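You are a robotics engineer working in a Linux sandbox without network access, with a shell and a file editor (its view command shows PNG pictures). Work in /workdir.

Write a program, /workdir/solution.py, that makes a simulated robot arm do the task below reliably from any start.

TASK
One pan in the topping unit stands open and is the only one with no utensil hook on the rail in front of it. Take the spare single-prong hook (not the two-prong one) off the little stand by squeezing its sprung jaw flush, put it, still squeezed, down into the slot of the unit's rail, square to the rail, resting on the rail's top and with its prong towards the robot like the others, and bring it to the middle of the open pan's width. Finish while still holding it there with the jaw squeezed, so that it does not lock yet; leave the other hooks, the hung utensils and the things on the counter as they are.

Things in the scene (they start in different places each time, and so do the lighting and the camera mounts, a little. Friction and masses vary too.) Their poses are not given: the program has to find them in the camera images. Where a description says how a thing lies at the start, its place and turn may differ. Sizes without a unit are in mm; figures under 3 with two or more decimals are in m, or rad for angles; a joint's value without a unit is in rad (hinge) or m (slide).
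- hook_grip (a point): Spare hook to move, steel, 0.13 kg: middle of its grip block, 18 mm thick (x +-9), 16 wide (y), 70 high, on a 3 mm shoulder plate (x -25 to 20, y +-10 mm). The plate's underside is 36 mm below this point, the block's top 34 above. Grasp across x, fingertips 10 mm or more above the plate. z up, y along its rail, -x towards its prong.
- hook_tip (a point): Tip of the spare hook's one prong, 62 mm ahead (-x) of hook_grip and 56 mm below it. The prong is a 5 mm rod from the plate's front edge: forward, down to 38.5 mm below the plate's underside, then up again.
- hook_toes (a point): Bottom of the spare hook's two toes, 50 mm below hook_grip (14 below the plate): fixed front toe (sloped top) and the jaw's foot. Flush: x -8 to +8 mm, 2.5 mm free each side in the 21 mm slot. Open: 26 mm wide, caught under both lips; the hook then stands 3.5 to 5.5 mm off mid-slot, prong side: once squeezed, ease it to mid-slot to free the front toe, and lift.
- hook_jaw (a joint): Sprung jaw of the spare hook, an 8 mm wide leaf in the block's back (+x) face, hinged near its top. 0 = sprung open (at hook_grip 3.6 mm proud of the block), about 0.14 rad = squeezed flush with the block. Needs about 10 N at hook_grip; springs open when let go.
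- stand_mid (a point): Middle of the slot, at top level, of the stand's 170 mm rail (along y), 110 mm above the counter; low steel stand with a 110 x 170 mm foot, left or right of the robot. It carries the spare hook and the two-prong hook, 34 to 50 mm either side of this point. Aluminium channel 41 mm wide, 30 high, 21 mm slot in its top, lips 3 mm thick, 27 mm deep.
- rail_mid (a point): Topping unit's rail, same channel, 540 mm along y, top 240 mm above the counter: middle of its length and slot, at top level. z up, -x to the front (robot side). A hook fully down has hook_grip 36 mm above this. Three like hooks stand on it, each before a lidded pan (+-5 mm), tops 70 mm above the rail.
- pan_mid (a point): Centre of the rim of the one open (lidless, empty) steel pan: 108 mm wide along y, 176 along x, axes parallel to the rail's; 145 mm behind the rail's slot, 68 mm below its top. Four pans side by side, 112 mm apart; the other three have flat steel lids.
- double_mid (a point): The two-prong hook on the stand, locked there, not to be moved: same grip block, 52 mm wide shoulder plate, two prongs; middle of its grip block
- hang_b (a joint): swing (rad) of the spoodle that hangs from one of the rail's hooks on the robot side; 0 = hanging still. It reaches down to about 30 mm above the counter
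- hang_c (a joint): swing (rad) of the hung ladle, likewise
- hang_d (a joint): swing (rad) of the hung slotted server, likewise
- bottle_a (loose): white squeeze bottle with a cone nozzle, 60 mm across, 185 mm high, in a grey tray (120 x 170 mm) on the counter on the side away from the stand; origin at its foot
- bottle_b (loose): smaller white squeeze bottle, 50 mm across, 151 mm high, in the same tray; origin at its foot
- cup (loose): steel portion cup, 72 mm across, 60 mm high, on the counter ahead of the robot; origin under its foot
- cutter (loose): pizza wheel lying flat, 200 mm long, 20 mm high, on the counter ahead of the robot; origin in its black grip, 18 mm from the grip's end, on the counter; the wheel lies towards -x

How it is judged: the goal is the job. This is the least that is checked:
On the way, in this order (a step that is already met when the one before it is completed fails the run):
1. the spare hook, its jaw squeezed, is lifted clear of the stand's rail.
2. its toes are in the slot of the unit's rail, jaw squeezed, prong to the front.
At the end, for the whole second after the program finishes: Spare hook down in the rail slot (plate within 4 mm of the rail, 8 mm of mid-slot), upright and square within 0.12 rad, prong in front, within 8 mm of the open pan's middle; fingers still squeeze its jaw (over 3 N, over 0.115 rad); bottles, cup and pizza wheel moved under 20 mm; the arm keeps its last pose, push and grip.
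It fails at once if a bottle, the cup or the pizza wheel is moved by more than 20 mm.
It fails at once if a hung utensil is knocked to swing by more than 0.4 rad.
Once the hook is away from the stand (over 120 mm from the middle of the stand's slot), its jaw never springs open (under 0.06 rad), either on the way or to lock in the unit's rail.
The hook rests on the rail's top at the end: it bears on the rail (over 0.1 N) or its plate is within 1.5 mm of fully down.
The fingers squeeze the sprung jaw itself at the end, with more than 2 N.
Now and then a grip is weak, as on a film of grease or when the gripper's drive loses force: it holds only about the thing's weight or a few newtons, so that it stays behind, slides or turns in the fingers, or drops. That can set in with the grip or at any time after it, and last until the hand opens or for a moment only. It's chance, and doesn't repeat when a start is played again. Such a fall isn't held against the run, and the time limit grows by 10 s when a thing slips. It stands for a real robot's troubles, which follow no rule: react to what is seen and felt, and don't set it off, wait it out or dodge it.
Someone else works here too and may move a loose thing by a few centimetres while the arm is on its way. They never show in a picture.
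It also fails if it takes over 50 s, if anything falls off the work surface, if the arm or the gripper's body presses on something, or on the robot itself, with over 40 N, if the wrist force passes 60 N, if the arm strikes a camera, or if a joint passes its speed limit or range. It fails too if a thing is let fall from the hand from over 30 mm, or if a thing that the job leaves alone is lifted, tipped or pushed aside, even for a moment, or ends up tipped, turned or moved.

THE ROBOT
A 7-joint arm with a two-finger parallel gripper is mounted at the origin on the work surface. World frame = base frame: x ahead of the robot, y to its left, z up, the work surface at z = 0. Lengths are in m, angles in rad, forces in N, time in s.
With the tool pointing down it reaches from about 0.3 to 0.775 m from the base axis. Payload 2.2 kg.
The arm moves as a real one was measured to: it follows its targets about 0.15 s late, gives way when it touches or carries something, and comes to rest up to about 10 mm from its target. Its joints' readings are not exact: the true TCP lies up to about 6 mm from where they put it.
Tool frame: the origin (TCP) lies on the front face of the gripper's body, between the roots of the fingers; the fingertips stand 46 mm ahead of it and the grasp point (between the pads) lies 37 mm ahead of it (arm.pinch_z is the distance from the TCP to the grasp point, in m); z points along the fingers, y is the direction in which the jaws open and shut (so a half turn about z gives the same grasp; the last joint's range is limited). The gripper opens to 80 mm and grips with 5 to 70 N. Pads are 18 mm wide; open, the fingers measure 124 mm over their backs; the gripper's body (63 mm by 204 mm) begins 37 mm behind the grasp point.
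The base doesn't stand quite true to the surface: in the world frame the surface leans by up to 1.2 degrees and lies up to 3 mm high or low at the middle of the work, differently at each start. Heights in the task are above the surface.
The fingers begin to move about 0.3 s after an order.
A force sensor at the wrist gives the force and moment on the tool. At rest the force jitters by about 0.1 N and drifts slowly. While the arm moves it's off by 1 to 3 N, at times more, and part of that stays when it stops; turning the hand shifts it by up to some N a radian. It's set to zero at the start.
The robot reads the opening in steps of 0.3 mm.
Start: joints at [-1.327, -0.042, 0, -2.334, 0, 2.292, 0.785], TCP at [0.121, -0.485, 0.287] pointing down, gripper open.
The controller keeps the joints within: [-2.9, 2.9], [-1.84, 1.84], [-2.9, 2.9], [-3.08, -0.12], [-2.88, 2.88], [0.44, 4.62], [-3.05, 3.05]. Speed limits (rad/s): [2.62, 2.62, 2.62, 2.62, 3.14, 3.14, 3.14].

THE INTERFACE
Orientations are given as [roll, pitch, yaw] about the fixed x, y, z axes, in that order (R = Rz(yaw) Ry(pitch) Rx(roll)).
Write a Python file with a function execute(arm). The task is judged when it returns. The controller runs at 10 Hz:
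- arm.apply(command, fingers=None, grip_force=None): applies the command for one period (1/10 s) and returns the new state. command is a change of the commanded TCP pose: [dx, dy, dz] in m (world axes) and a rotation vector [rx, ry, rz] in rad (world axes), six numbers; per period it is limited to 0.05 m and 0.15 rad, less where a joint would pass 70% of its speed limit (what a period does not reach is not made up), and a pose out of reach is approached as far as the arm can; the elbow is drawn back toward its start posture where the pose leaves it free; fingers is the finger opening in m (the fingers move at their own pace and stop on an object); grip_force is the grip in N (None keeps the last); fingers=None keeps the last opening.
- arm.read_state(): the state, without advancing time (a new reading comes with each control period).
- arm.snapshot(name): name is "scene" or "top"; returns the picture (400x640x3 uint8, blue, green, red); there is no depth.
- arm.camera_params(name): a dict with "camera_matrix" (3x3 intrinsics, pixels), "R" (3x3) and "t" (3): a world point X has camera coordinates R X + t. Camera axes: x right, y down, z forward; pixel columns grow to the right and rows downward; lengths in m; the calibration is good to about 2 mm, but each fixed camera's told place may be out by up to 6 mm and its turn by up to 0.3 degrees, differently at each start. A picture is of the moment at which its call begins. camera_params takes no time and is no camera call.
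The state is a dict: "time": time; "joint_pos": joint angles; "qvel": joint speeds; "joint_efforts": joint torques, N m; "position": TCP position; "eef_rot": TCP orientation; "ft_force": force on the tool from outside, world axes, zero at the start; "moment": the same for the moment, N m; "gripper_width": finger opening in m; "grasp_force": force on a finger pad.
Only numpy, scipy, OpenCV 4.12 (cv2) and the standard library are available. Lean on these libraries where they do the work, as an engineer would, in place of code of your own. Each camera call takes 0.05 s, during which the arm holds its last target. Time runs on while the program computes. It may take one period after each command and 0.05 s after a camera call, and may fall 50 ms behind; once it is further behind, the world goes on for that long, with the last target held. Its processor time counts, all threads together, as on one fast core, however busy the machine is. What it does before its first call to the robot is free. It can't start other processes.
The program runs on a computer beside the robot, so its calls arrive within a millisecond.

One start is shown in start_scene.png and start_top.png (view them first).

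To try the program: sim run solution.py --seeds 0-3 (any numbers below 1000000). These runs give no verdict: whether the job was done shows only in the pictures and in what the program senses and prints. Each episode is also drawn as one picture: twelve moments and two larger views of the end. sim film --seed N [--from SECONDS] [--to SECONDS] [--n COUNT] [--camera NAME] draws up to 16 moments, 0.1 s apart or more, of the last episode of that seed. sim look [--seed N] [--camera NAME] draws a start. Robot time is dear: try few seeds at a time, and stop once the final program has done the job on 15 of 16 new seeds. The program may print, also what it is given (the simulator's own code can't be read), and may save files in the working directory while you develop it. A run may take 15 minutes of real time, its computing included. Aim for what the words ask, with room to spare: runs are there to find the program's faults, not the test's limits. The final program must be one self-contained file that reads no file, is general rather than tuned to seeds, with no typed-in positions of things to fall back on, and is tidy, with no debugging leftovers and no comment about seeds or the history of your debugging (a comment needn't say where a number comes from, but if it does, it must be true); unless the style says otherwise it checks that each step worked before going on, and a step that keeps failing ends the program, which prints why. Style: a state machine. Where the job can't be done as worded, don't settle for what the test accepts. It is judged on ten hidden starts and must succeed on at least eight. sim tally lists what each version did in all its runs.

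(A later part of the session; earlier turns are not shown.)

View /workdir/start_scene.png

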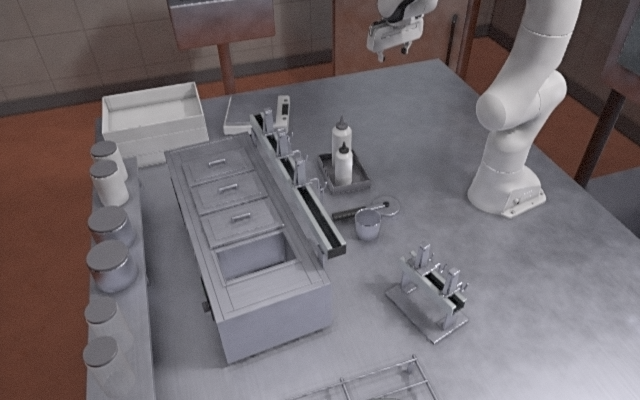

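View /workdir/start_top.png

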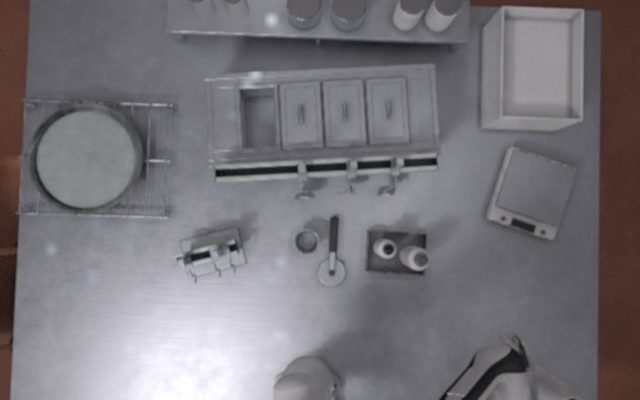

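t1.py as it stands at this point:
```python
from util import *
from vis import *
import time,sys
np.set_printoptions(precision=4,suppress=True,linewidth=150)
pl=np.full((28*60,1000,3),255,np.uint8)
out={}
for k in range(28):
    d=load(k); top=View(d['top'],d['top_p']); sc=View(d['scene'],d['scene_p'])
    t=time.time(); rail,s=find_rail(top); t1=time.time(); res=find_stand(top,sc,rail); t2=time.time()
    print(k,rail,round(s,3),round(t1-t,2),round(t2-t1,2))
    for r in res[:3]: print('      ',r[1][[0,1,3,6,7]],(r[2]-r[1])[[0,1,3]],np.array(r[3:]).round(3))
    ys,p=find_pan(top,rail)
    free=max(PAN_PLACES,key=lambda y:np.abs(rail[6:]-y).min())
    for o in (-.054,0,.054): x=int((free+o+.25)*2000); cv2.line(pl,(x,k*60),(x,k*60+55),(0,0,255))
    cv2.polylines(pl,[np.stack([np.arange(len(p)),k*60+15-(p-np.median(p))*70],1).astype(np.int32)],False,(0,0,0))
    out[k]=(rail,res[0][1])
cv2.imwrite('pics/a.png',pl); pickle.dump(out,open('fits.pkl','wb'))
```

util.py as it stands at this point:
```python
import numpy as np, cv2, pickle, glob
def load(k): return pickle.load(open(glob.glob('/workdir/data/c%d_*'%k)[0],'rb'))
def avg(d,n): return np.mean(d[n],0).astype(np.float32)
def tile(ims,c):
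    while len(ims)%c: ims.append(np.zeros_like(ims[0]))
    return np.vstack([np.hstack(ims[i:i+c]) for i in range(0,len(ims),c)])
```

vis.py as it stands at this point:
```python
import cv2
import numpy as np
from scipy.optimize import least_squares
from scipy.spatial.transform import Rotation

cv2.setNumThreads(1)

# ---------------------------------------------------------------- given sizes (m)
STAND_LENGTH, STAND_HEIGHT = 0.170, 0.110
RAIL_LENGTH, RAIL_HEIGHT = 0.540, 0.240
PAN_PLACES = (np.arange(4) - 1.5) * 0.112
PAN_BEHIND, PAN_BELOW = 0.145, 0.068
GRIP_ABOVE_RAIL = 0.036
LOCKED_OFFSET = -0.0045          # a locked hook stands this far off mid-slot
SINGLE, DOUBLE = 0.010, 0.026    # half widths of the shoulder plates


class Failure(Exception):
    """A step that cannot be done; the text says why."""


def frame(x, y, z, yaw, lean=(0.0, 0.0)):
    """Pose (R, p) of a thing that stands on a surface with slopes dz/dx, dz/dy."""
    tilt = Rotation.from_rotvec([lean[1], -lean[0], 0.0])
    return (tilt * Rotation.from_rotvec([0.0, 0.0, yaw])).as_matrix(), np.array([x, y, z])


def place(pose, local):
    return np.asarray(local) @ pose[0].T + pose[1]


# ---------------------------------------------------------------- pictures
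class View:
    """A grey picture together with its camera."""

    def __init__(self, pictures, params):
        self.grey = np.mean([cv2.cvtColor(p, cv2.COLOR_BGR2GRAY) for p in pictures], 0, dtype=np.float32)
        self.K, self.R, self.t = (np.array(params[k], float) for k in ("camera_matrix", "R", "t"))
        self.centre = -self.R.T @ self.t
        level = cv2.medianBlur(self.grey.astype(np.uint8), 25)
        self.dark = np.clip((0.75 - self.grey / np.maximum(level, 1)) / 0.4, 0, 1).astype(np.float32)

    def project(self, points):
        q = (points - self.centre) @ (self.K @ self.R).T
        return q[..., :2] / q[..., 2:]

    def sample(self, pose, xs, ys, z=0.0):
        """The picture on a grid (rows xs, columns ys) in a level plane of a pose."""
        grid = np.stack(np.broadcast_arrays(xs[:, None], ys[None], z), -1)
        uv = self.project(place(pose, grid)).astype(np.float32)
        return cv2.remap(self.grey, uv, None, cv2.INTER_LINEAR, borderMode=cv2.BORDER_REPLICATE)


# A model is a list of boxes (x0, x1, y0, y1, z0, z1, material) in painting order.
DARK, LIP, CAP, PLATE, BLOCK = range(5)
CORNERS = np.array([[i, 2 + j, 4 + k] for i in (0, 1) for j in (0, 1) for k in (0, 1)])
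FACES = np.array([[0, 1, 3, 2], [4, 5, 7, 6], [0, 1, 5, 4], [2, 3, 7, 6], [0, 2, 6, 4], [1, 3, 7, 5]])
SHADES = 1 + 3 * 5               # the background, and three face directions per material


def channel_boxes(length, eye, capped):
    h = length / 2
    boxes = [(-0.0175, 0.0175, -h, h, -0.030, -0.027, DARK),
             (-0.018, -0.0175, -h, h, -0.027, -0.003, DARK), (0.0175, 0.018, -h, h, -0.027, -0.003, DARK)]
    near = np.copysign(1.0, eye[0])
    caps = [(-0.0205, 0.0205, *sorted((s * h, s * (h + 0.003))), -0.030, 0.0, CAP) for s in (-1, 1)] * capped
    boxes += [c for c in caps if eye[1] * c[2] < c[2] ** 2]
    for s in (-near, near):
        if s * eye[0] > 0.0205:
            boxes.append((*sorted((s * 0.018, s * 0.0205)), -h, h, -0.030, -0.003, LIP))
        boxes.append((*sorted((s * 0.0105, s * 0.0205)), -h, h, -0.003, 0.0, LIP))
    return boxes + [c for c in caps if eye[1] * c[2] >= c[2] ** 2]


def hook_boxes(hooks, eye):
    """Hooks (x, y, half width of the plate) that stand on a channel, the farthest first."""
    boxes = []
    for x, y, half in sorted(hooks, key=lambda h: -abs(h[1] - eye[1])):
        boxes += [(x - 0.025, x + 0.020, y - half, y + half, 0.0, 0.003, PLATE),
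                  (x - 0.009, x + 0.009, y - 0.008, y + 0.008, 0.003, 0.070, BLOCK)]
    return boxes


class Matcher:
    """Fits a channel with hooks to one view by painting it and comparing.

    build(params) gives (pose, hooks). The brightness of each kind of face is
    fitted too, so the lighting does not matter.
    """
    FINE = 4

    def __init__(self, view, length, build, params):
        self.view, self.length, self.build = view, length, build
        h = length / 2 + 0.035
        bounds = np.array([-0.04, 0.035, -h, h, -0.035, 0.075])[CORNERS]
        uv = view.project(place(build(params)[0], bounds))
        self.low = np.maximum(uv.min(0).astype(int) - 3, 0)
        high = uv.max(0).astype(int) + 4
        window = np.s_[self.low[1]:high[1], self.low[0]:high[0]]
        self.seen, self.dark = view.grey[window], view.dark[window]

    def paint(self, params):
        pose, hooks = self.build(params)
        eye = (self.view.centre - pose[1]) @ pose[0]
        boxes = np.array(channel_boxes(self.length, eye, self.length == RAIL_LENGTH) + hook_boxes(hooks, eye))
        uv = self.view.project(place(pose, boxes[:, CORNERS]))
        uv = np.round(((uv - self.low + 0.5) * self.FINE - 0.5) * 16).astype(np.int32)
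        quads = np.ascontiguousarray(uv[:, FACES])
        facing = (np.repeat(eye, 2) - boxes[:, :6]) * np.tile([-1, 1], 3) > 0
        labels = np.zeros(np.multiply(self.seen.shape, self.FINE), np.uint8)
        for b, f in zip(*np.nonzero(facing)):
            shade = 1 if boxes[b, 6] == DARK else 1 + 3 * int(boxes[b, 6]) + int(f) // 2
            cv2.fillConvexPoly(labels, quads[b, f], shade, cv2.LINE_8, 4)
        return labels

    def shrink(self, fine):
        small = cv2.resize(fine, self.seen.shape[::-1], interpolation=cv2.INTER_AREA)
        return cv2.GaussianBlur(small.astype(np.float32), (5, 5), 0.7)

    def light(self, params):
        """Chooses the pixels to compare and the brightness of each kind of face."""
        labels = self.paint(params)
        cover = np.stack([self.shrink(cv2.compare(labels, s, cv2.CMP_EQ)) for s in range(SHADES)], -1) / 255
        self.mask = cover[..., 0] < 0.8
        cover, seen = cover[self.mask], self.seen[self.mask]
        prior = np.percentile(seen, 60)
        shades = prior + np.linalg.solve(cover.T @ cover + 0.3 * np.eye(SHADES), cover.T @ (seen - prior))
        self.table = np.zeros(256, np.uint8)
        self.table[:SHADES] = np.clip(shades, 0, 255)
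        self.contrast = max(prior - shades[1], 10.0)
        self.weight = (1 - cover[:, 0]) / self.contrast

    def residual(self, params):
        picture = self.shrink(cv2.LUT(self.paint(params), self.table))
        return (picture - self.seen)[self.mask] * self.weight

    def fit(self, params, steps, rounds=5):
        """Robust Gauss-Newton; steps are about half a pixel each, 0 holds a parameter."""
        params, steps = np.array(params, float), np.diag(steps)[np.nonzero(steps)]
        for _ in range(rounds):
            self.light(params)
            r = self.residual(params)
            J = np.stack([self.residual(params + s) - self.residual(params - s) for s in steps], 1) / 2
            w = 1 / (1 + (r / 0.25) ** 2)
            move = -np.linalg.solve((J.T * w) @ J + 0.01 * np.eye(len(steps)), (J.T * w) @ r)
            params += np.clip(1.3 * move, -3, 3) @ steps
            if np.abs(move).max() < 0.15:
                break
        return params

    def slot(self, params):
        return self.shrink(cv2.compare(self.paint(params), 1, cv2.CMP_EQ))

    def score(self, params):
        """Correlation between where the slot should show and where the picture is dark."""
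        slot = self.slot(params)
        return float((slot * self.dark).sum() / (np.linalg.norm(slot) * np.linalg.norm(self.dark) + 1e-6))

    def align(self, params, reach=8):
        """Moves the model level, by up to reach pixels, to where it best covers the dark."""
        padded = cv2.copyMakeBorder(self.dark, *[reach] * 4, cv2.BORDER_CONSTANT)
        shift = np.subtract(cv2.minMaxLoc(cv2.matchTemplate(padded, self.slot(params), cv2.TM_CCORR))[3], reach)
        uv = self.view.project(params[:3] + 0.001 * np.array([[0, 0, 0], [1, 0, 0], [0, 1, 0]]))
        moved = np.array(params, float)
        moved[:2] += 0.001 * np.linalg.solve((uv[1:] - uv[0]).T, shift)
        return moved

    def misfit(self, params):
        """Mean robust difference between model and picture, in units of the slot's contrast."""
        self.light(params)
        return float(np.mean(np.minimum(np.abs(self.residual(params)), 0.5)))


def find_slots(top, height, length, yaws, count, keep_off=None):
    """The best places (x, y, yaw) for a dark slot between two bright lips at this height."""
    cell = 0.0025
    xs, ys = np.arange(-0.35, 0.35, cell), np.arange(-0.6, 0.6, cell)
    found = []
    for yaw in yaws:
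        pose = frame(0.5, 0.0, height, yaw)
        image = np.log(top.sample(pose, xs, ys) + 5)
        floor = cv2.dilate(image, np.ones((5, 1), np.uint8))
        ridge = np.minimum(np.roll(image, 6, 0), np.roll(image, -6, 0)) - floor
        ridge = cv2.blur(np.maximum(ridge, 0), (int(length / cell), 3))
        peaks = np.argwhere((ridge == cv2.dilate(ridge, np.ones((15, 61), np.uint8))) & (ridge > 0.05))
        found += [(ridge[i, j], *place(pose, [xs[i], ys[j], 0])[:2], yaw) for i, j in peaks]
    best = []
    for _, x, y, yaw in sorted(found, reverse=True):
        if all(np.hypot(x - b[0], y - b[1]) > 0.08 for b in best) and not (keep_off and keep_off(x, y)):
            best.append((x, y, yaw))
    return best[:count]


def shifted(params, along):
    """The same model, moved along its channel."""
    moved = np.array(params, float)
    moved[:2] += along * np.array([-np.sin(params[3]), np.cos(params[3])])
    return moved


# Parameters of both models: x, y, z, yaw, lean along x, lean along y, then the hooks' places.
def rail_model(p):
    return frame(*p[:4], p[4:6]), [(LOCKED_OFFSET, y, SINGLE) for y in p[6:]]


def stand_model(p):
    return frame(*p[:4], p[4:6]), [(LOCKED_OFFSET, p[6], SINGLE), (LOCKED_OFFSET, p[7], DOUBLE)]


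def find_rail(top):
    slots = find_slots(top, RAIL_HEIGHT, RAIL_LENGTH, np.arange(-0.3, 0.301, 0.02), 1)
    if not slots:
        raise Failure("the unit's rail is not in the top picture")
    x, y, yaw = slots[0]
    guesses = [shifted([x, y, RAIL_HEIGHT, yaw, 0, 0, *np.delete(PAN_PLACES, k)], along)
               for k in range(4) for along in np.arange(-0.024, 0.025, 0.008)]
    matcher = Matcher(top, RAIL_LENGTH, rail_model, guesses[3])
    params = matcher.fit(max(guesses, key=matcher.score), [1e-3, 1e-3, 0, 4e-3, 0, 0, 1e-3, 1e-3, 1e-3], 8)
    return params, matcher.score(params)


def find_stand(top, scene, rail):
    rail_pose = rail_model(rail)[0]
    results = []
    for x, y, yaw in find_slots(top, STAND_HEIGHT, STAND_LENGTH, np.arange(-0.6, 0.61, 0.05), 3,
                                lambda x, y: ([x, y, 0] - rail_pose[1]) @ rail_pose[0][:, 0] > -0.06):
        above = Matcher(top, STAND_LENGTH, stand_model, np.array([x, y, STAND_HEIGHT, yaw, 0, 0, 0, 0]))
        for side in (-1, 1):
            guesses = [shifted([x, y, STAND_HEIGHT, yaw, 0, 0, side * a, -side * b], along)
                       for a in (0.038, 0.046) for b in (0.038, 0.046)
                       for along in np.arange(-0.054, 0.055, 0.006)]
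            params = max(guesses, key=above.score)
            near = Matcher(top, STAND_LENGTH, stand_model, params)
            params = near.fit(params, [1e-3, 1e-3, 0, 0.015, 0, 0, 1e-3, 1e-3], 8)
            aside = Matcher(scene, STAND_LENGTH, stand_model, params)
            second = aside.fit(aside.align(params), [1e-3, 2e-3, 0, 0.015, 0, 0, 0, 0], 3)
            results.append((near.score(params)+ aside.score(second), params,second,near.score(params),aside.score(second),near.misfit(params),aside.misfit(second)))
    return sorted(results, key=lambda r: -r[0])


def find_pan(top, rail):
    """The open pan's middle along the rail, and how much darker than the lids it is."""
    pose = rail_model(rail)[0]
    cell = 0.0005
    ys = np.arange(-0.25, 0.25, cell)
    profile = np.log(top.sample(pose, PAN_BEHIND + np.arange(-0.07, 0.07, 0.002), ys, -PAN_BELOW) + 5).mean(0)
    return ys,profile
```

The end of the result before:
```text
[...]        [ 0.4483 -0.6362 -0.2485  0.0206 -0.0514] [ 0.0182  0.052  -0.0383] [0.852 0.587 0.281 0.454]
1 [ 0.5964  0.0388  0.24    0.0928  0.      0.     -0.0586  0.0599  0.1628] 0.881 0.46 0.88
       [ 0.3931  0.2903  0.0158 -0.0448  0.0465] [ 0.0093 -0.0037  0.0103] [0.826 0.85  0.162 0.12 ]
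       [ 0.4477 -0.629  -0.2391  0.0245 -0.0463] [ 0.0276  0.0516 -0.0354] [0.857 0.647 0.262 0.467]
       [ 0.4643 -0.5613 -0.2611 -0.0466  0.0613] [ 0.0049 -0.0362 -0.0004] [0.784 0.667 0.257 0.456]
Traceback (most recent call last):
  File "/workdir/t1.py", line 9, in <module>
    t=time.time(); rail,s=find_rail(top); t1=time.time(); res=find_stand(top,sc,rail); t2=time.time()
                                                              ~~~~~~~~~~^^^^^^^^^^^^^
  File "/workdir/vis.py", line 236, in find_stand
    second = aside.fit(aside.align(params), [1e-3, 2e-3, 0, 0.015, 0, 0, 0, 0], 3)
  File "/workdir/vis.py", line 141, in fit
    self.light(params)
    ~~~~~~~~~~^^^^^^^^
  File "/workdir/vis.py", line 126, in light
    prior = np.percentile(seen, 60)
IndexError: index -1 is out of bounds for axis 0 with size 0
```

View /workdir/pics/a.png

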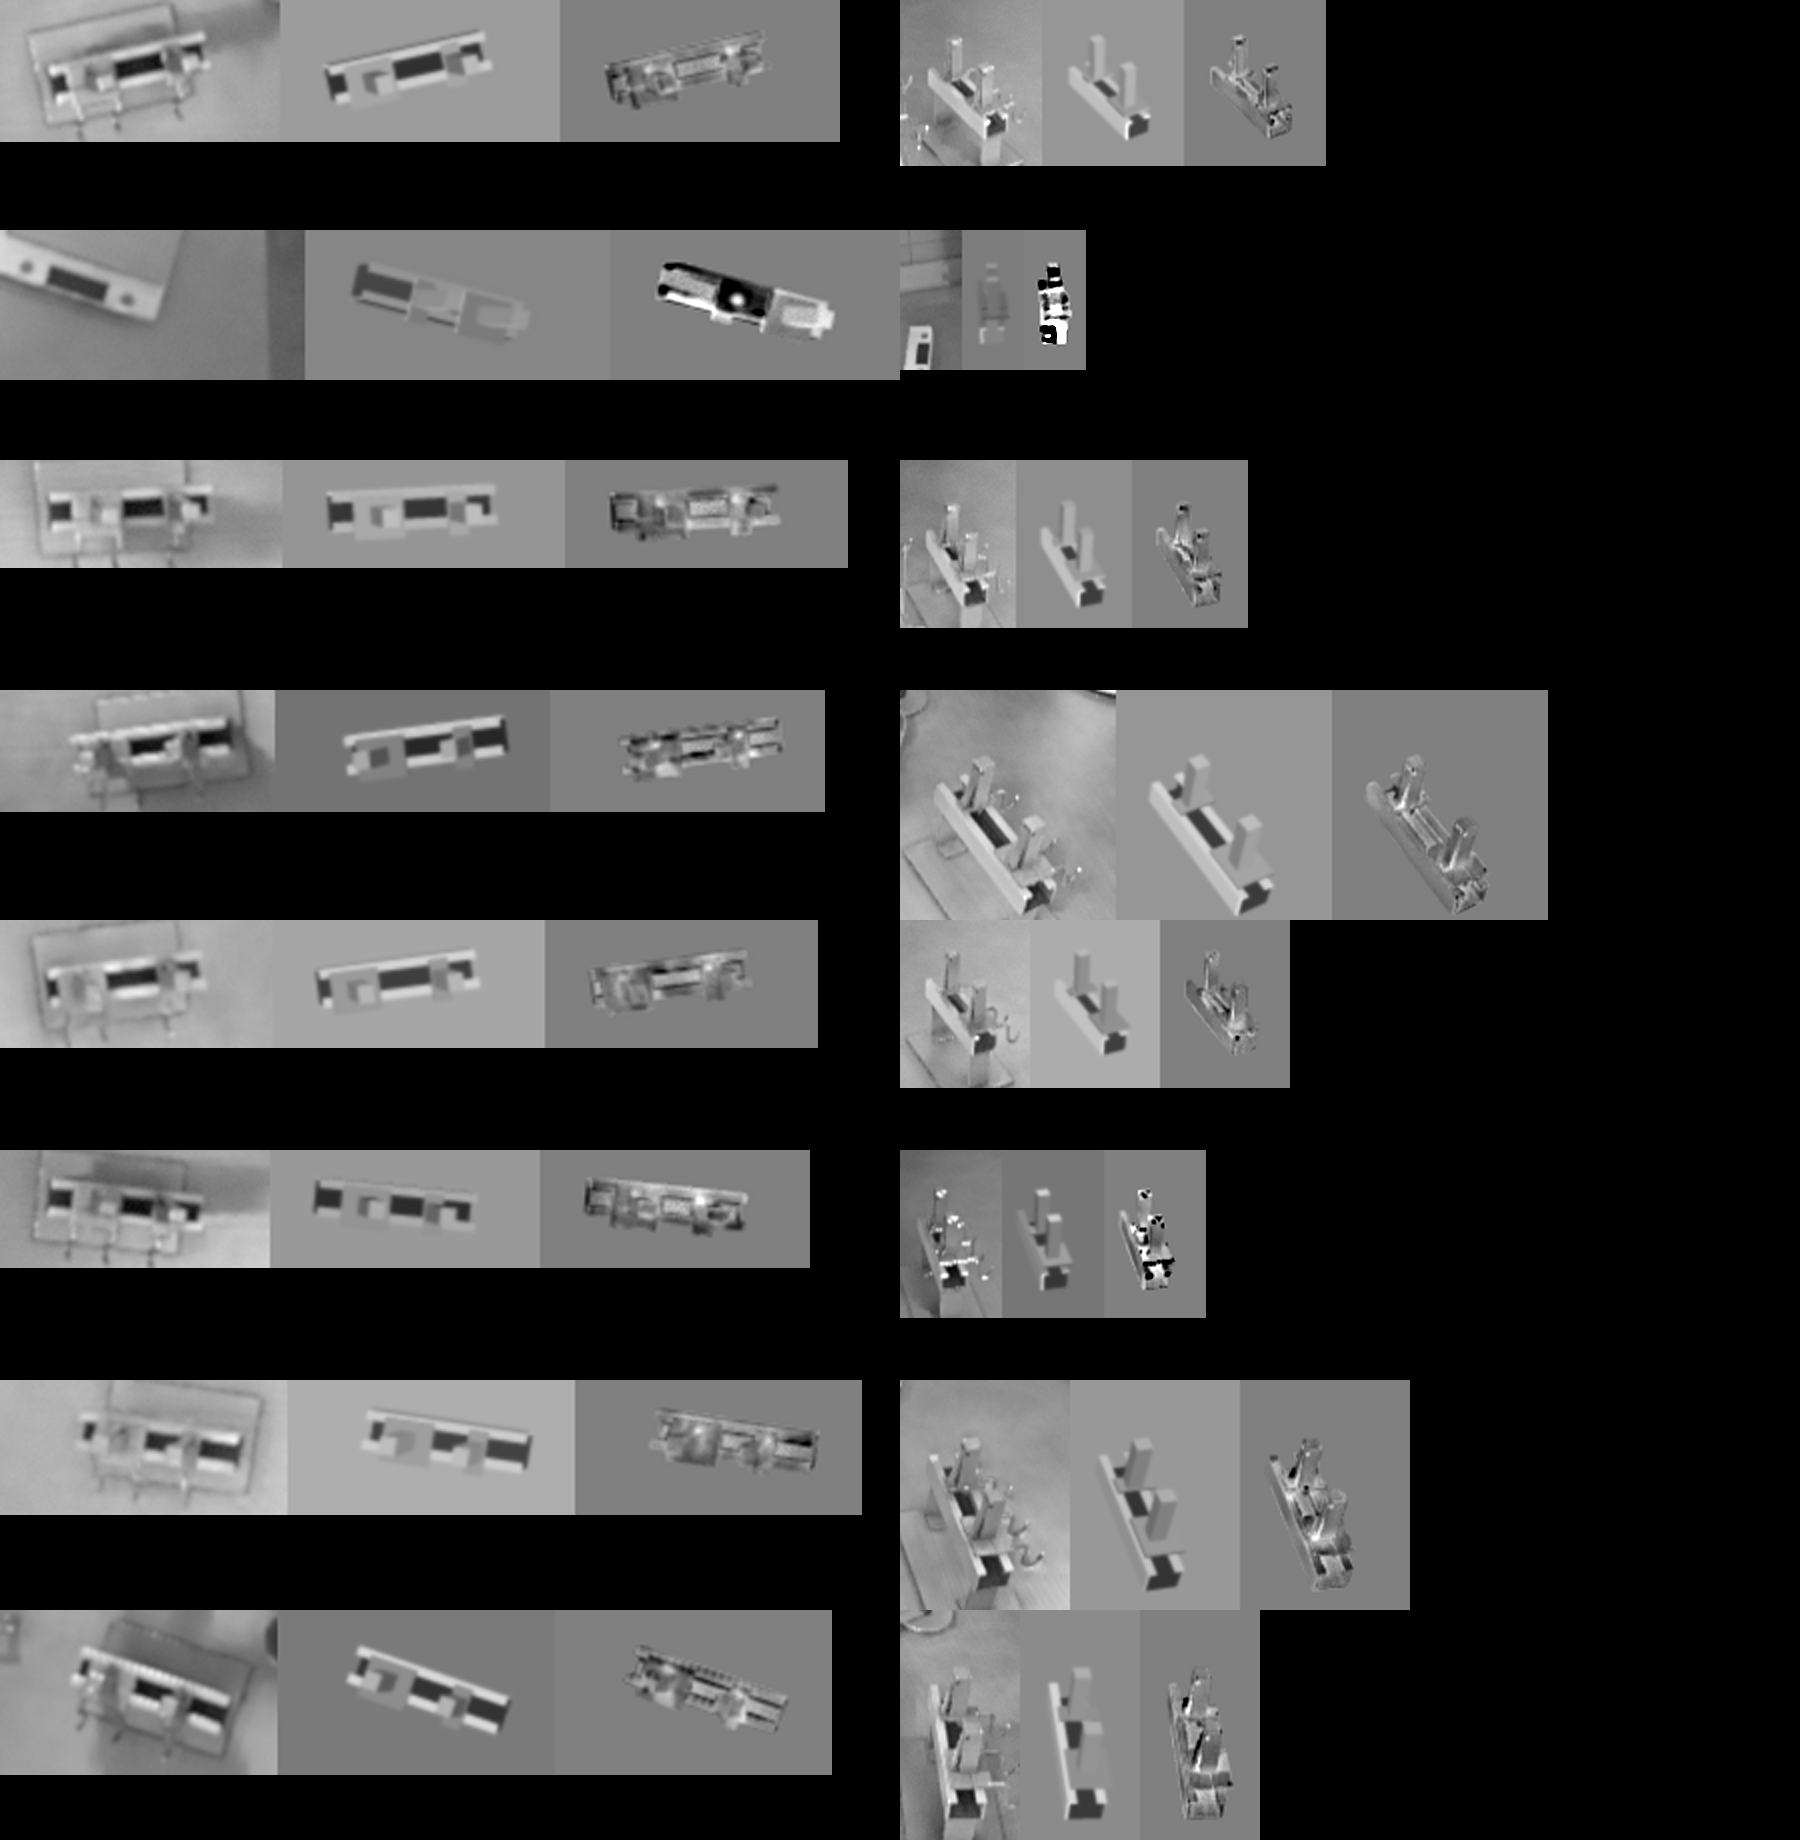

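```bash
cd /workdir; python3 - <<'E'
s=open('vis.py').read()
s=s.replace("prior = np.percentile(seen, 60)","prior = np.percentile(seen, 60) if seen.size else 0.0")
s=s.replace("return float(np.mean(np.minimum(np.abs(self.residual(params)), 0.5)))","return float(np.minimum(np.abs(self.residual(params)), 0.5).mean()) if self.mask.any() else 0.5")
s=s.replace("results.append((near.score(params)+ aside.score(second),","results.append((-near.misfit(params)-aside.misfit(second)+0.5*(near.score(params)+ aside.score(second)),")
s=s.replace("np.arange(-0.6, 0.6, cell)","np.arange(-0.55, 0.55, cell)")
open('vis.py','w').write(s)
E
sed -i 's/res\[:3\]/res[:2]/' t1.py; python3 t1.py
```

View /workdir/pics/a.png

```text
0 [ 0.6005 -0.0755  0.24   -0.1001  0.      0.     -0.1708 -0.0527  0.1694] 0.885 0.51 0.96
       [ 0.4017 -0.3306  0.2333 -0.0456  0.0445] [-0.0005 -0.0023  0.0021] [0.891 0.874 0.102 0.106]
       [ 0.4015 -0.3305  0.2312  0.0424 -0.0624] [-0.0008 -0.0029 -0.0014] [0.742 0.802 0.216 0.154]
1 [ 0.5964  0.0388  0.24    0.0928  0.      0.     -0.0586  0.0599  0.1628] 0.881 0.44 1.04
       [ 0.3931  0.2903  0.0158 -0.0448  0.0465] [ 0.0093 -0.0037  0.0103] [0.826 0.85  0.162 0.12 ]
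       [ 0.393   0.2883  0.0141  0.0438 -0.0435] [ 0.0092 -0.004   0.0097] [0.63  0.681 0.275 0.224]
2 [ 0.5699 -0.054   0.24   -0.0841  0.      0.     -0.1634  0.0595  0.1717] 0.918 0.48 0.99
       [ 0.3928 -0.3032  0.0562 -0.0437  0.0376] [-0.0024  0.0104  0.0003] [0.896 0.871 0.138 0.119]
       [ 0.3923 -0.3049  0.0419  0.0379 -0.0578] [-0.0028  0.0118  0.0011] [0.74  0.803 0.248 0.157]
3 [ 0.5421  0.0053  0.24    0.0187  0.      0.     -0.1689 -0.0588  0.1719] 0.896 0.42 1.01
       [ 0.3534  0.3002  0.1434 -0.0426  0.0473] [0.0032 0.0078 0.0009] [0.873 0.834 0.124 0.09 ]
       [ 0.3534  0.3002  0.1432 -0.0427  0.0473] [0.0032 0.0078 0.001 ] [0.871 0.834 0.125 0.091]
4 [ 0.6186  0.0147  0.24   -0.087   0.      0.     -0.1705  0.0613  0.1693] 0.86 0.39 0.89
       [ 0.3837 -0.2727  0.1045 -0.0438  0.0488] [-0.0055 -0.0164  0.0084] [0.886 0.886 0.102 0.103]
       [ 0.3835 -0.2729  0.1004  0.0487 -0.0426] [-0.0055 -0.0172  0.0125] [0.619 0.768 0.218 0.144]
5 [ 0.6217 -0.0106  0.24   -0.0481  0.      0.     -0.1647 -0.0616  0.0496] 0.911 0.42 0.91
       [ 0.3846 -0.2873 -0.1064 -0.0384  0.0344] [ 0.0051 -0.0071  0.0004] [0.884 0.819 0.151 0.199]
       [ 0.3848 -0.288  -0.1006  0.0318 -0.0578] [ 0.0042 -0.0067 -0.0072] [0.687 0.745 0.27  0.264]
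6 [ 0.5643  0.0316  0.24   -0.0224  0.      0.     -0.17    0.0601  0.1686] 0.873 0.33 0.91
       [ 0.3533  0.3039 -0.1326 -0.0349  0.0383] [ 0.0013 -0.005   0.0092] [0.892 0.889 0.103 0.125]
       [ 0.3533  0.3041 -0.1367  0.0371 -0.037 ] [ 0.0008 -0.0057  0.0061] [0.64  0.721 0.211 0.205]
7 [ 0.6002  0.0431  0.24   -0.0551  0.      0.     -0.0603  0.0503  0.1714] 0.884 0.41 0.89
       [ 0.3962  0.2336 -0.2981 -0.0369  0.0427] [-0.0061  0.0009  0.0056] [0.844 0.826 0.121 0.129]
       [ 0.3961  0.2344 -0.2995  0.0405 -0.0381] [-0.0071 -0.001  -0.0002] [0.606 0.685 0.203 0.204]
8 [ 0.5836 -0.0316  0.24    0.0555  0.      0.     -0.1696 -0.0583  0.1678] 0.883 0.43 0.89
       [ 0.4011 -0.3569  0.1281 -0.0512  0.0375] [ 0.0057 -0.0061 -0.0027] [0.844 0.87  0.149 0.113]
       [ 0.4013 -0.3567  0.133   0.0376 -0.0506] [ 0.0057 -0.0073 -0.0096] [0.627 0.788 0.247 0.163]
9 [ 0.6296 -0.0627  0.24    0.0561  0.      0.     -0.1656 -0.0494  0.0585] 0.923 0.4 0.95
       [ 0.3845 -0.3081  0.2751 -0.0363  0.0445] [-0.0075 -0.0023 -0.0007] [0.909 0.899 0.105 0.088]
       [ 0.3849 -0.3099  0.2747  0.044  -0.048 ] [-0.0083 -0.0014 -0.002 ] [0.656 0.823 0.223 0.128]
10 [ 0.6121  0.0237  0.24   -0.0688  0.      0.     -0.1642 -0.0587  0.1683] 0.86 0.37 0.87
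       [ 0.368   0.2791 -0.1461 -0.0465  0.0409] [ 0.0011 -0.0035  0.0069] [0.815 0.896 0.175 0.143]
       [ 0.3683  0.2787 -0.1435  0.0553 -0.0323] [ 0.0012 -0.0053  0.0208] [0.597 0.672 0.294 0.248]
11 [ 0.5194 -0.0424  0.24   -0.0978  0.      0.     -0.164  -0.0557  0.1658] 0.846 0.35 0.8
       [ 0.3543 -0.3309 -0.1776  0.0337 -0.043 ] [ 0.0088 -0.0048  0.0014] [0.914 0.909 0.139 0.116]
       [ 0.3543 -0.3303 -0.179  -0.042   0.0338] [ 0.0079 -0.0075 -0.0038] [0.712 0.86  0.232 0.135]
12 [ 0.5762  0.0621  0.24   -0.0634  0.      0.     -0.1665 -0.0544  0.0565] 0.927 0.38 0.85
       [ 0.3726 -0.2425  0.2658 -0.0397  0.0427] [ 0.0023 -0.0056 -0.0168] [0.902 0.813 0.136 0.111]
       [ 0.3722 -0.2431  0.2637  0.0352 -0.0554] [ 0.0027 -0.0075 -0.0129] [0.73  0.79  0.204 0.151]
13 [ 0.6253  0.0435  0.24   -0.0513  0.      0.     -0.1644  0.0604  0.1726] 0.903 0.41 0.83
       [ 0.3985  0.2325 -0.1115 -0.0399  0.0487] [-0.0122 -0.0107  0.0101] [0.869 0.778 0.153 0.109]
       [ 0.3979  0.2303 -0.1081  0.0507 -0.037 ] [-0.0118 -0.0088  0.0027] [0.66  0.615 0.233 0.195]
14 [ 0.6025  0.0003  0.24    0.0773  0.      0.     -0.1646 -0.0536  0.1672] 0.903 0.38 0.83
       [ 0.3944  0.2694 -0.195   0.0456 -0.0392] [ 0.0034  0.0064 -0.0015] [0.889 0.814 0.097 0.136]
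       [ 0.3945  0.2707 -0.192  -0.0384  0.0605] [ 0.0034  0.0053 -0.0032] [0.732 0.548 0.192 0.259]
15 [ 0.6031  0.0644  0.24   -0.0909  0.      0.     -0.0581  0.0532  0.1694] 0.855 0.36 0.84
       [ 0.3794  0.2559 -0.1745 -0.0403  0.0404] [-0.0008  0.004   0.001 ] [0.908 0.86  0.107 0.145]
       [ 0.3791  0.2563 -0.1711  0.0391 -0.0386] [-0.0014  0.0022 -0.0072] [0.648 0.724 0.224 0.206]
16 [ 0.5793 -0.0959  0.24   -0.0294  0.      0.     -0.1716 -0.0539  0.058 ] 0.925 0.35 0.79
       [ 0.3736 -0.3594  0.2846  0.0327 -0.0433] [ 0.0092  0.0154 -0.0161] [0.751 0.766 0.191 0.137]
       [ 0.3736 -0.3601  0.2769 -0.0602  0.0246] [ 0.0086  0.0152 -0.0184] [0.693 0.662 0.253 0.179]
17 [ 0.5975  0.0018  0.24   -0.0291  0.      0.     -0.1699 -0.0609  0.1712] 0.853 0.37 0.96
       [ 0.379   0.2993 -0.1386  0.0419 -0.0327] [ 0.0067 -0.0089  0.0164] [0.703 0.801 0.229 0.171]
       [ 0.4644 -0.5504 -0.3599 -0.0612  0.0518] [-0.0063 -0.0385  0.0001] [0.744 0.667 0.222 0.47 ]
18 [ 0.5885 -0.005   0.24   -0.0862  0.      0.     -0.1732 -0.053   0.1681] 0.879 0.37 0.88
       [ 0.3792 -0.2787 -0.2319 -0.0451  0.0368] [0.0037 0.0074 0.0125] [0.873 0.907 0.113 0.109]
       [ 0.3786 -0.2789 -0.2415  0.0341 -0.0623] [0.0042 0.008  0.022 ] [0.761 0.825 0.202 0.149]
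19 [ 0.5908  0.0867  0.24   -0.086   0.      0.     -0.0625  0.0579  0.1651] 0.901 0.4 0.85
       [ 0.3926  0.2985  0.2077 -0.041   0.0353] [-0.008  -0.0024  0.0086] [0.846 0.772 0.157 0.117]
       [ 0.3926  0.2988  0.2001  0.0333 -0.0427] [-0.0081 -0.0023  0.0157] [0.647 0.618 0.231 0.182]
20 [ 0.5668  0.0304  0.24    0.0075  0.      0.     -0.1694 -0.0571  0.166 ] 0.886 0.4 0.89
       [ 0.383   0.3017 -0.1959 -0.0457  0.0368] [ 0.0014  0.0079 -0.0032] [0.892 0.464 0.089 0.194]
       [ 0.4752 -0.5622 -0.423  -0.0536  0.0483] [0.0166 0.0547 0.0072] [0.728 0.681 0.188 0.298]
21 [ 0.6172  0.0756  0.24   -0.0793  0.      0.     -0.1709 -0.0547  0.1639] 0.854 0.38 0.87
       [ 0.3951  0.3032 -0.2068  0.0393 -0.0388] [-0.0064 -0.0089  0.0133] [0.865 0.875 0.119 0.107]
       [ 0.3949  0.3036 -0.2005 -0.0374  0.048 ] [-0.0071 -0.0124  0.0033] [0.621 0.642 0.241 0.191]
22 [ 0.5613 -0.0633  0.24    0.0297  0.      0.     -0.0547  0.0583  0.1699] 0.913 0.43 0.95
       [ 0.3787  0.2443 -0.2534  0.0429 -0.0385] [-0.0025  0.0051  0.0049] [0.89  0.802 0.114 0.142]
       [ 0.3778  0.2448 -0.2409 -0.0328  0.0598] [-0.0013  0.004  -0.004 ] [0.707 0.538 0.221 0.264]
23 [ 0.5545 -0.0784  0.24   -0.0811  0.      0.     -0.1631 -0.0515  0.1669] 0.884 0.41 0.81
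       [ 0.3466 -0.3636 -0.011   0.0345 -0.0378] [-0.0036  0.0014  0.0017] [0.86  0.825 0.125 0.116]
       [ 0.3466 -0.3641 -0.0053 -0.036   0.035 ] [-0.0035  0.      0.006 ] [0.63  0.758 0.205 0.134]
24 [ 0.5596 -0.0142  0.24    0.0048  0.      0.     -0.1677  0.0582  0.1648] 0.918 0.4 0.85
       [ 0.358   0.2694 -0.164   0.0492 -0.0352] [ 0.0062 -0.005   0.0082] [0.876 0.873 0.17  0.111]
       [ 0.3587  0.2808 -0.1906 -0.036   0.0582] [ 0.0051 -0.017   0.0244] [0.743 0.633 0.218 0.207]
25 [ 0.5739 -0.0434  0.24   -0.0214  0.      0.     -0.0542  0.0553  0.1618] 0.882 0.39 0.91
       [ 0.3713 -0.2286  0.0249  0.0357 -0.0413] [-0.0026 -0.0036  0.0004] [0.867 0.862 0.124 0.126]
       [ 0.3693 -0.1644  0.0362 -0.029   0.059 ] [-0.0023  0.0224 -0.0724] [0.728 0.428 0.152 0.27 ]
26 [ 0.5882 -0.0292  0.24    0.0422  0.      0.     -0.17   -0.0568  0.0604] 0.867 0.36 0.9
       [ 0.3927  0.2844 -0.19   -0.0364  0.0446] [0.0104 0.0081 0.0102] [0.878 0.839 0.119 0.145]
       [ 0.3817  0.2265 -0.1769  0.0258 -0.056 ] [ 0.0065 -0.0239  0.0172] [0.848 0.475 0.141 0.299]
27 [ 0.579   0.0401  0.24   -0.0326  0.      0.     -0.1716 -0.0588  0.1718] 0.912 0.36 0.8
       [ 0.3761  0.2935 -0.0141  0.0444 -0.0454] [-0.0002  0.0054  0.0038] [0.895 0.892 0.098 0.119]
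       [ 0.376   0.2937 -0.0125 -0.0439  0.044 ] [-0.0001  0.005   0.0031] [0.668 0.717 0.2   0.18 ]
```

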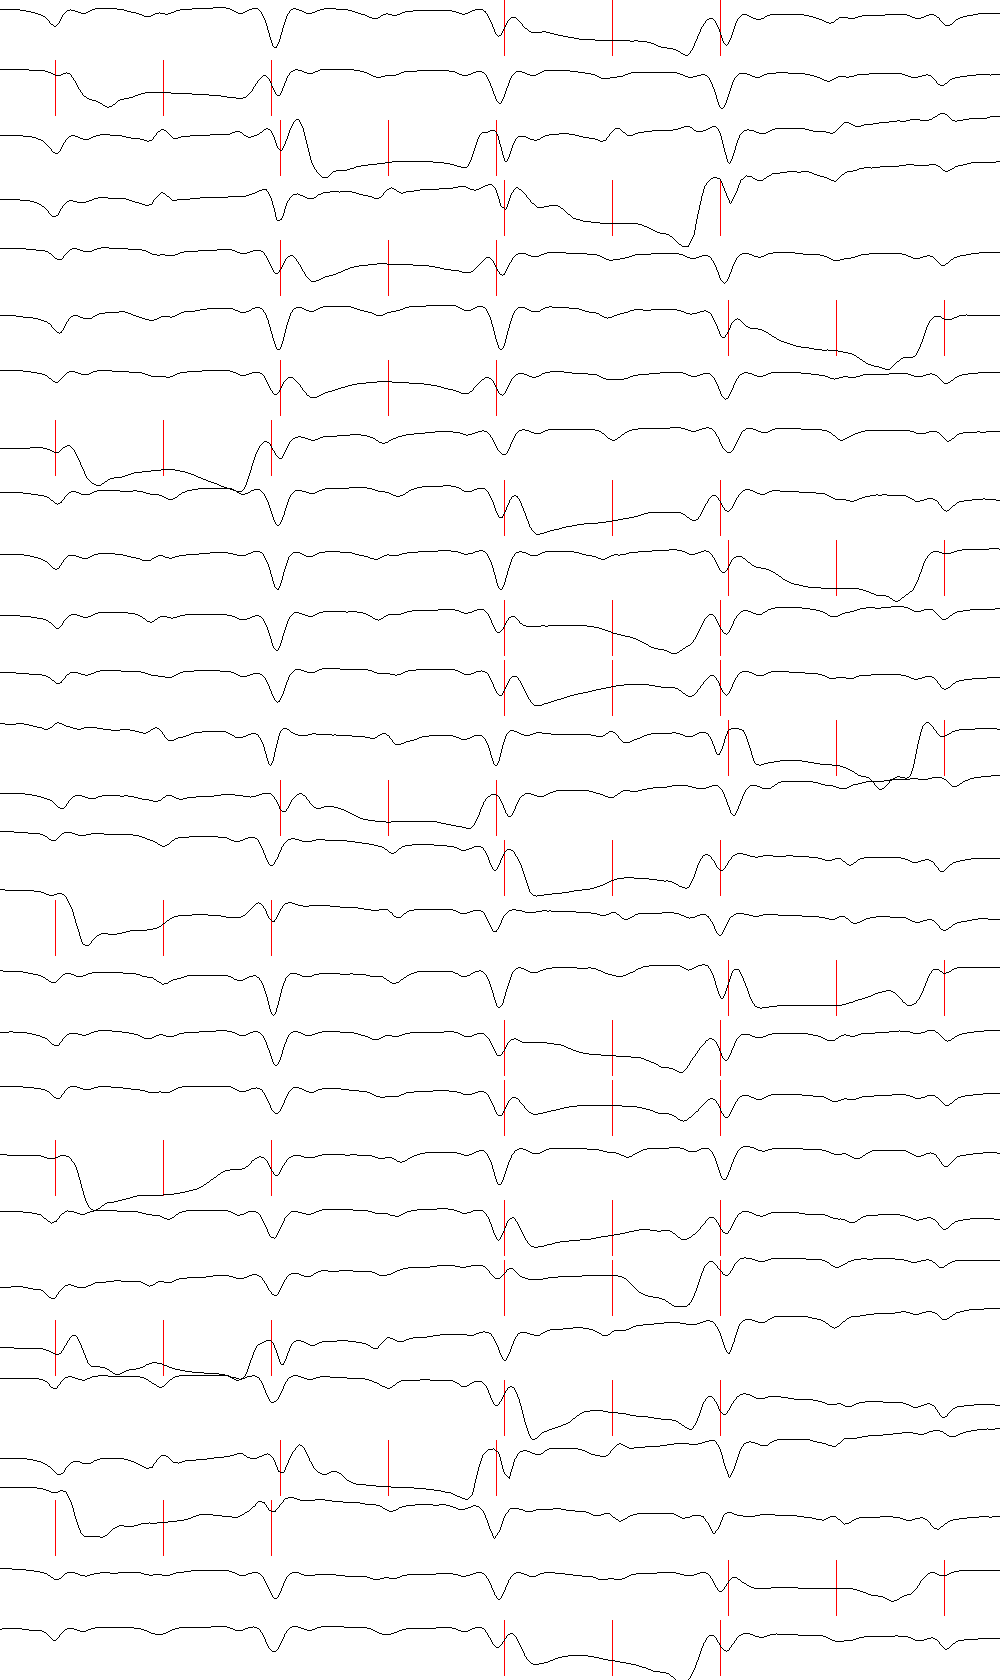

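```bash
cd /workdir; cat > t2.py <<'E'
from util import *
from vis import *
import sys
F=pickle.load(open('fits.pkl','rb'))
ims=[]
def show(m,p,z):
    m.light(p); a=m.shrink(cv2.LUT(m.paint(p),m.table))
    s=200/np.percentile(m.seen,98)
    o=np.hstack([m.seen*s,a*s]); o=cv2.resize(o,None,fx=z,fy=z,interpolation=cv2.INTER_CUBIC).clip(0,255).astype(np.uint8)
    c=np.zeros((380,900),np.uint8); o=o[:380,:900]; c[:o.shape[0],:o.shape[1]]=o; return c
for k in map(int,sys.argv[1:]):
    d=load(k); top=View(d['top'],d['top_p']); sc=View(d['scene'],d['scene_p']); st=F[k][1]
    ims.append(show(Matcher(top,STAND_LENGTH,stand_model,st),st,4))
    m=Matcher(sc,STAND_LENGTH,stand_model,st); s2=m.fit(m.align(st),[1e-3,2e-3,0,0.01,0,0,0,0],5)
    ims.append(show(m,s2,3.5))
cv2.imwrite('pics/a.png',tile(ims,2))
E
python3 t2.py 16 17 20 10
```

View /workdir/pics/a.png

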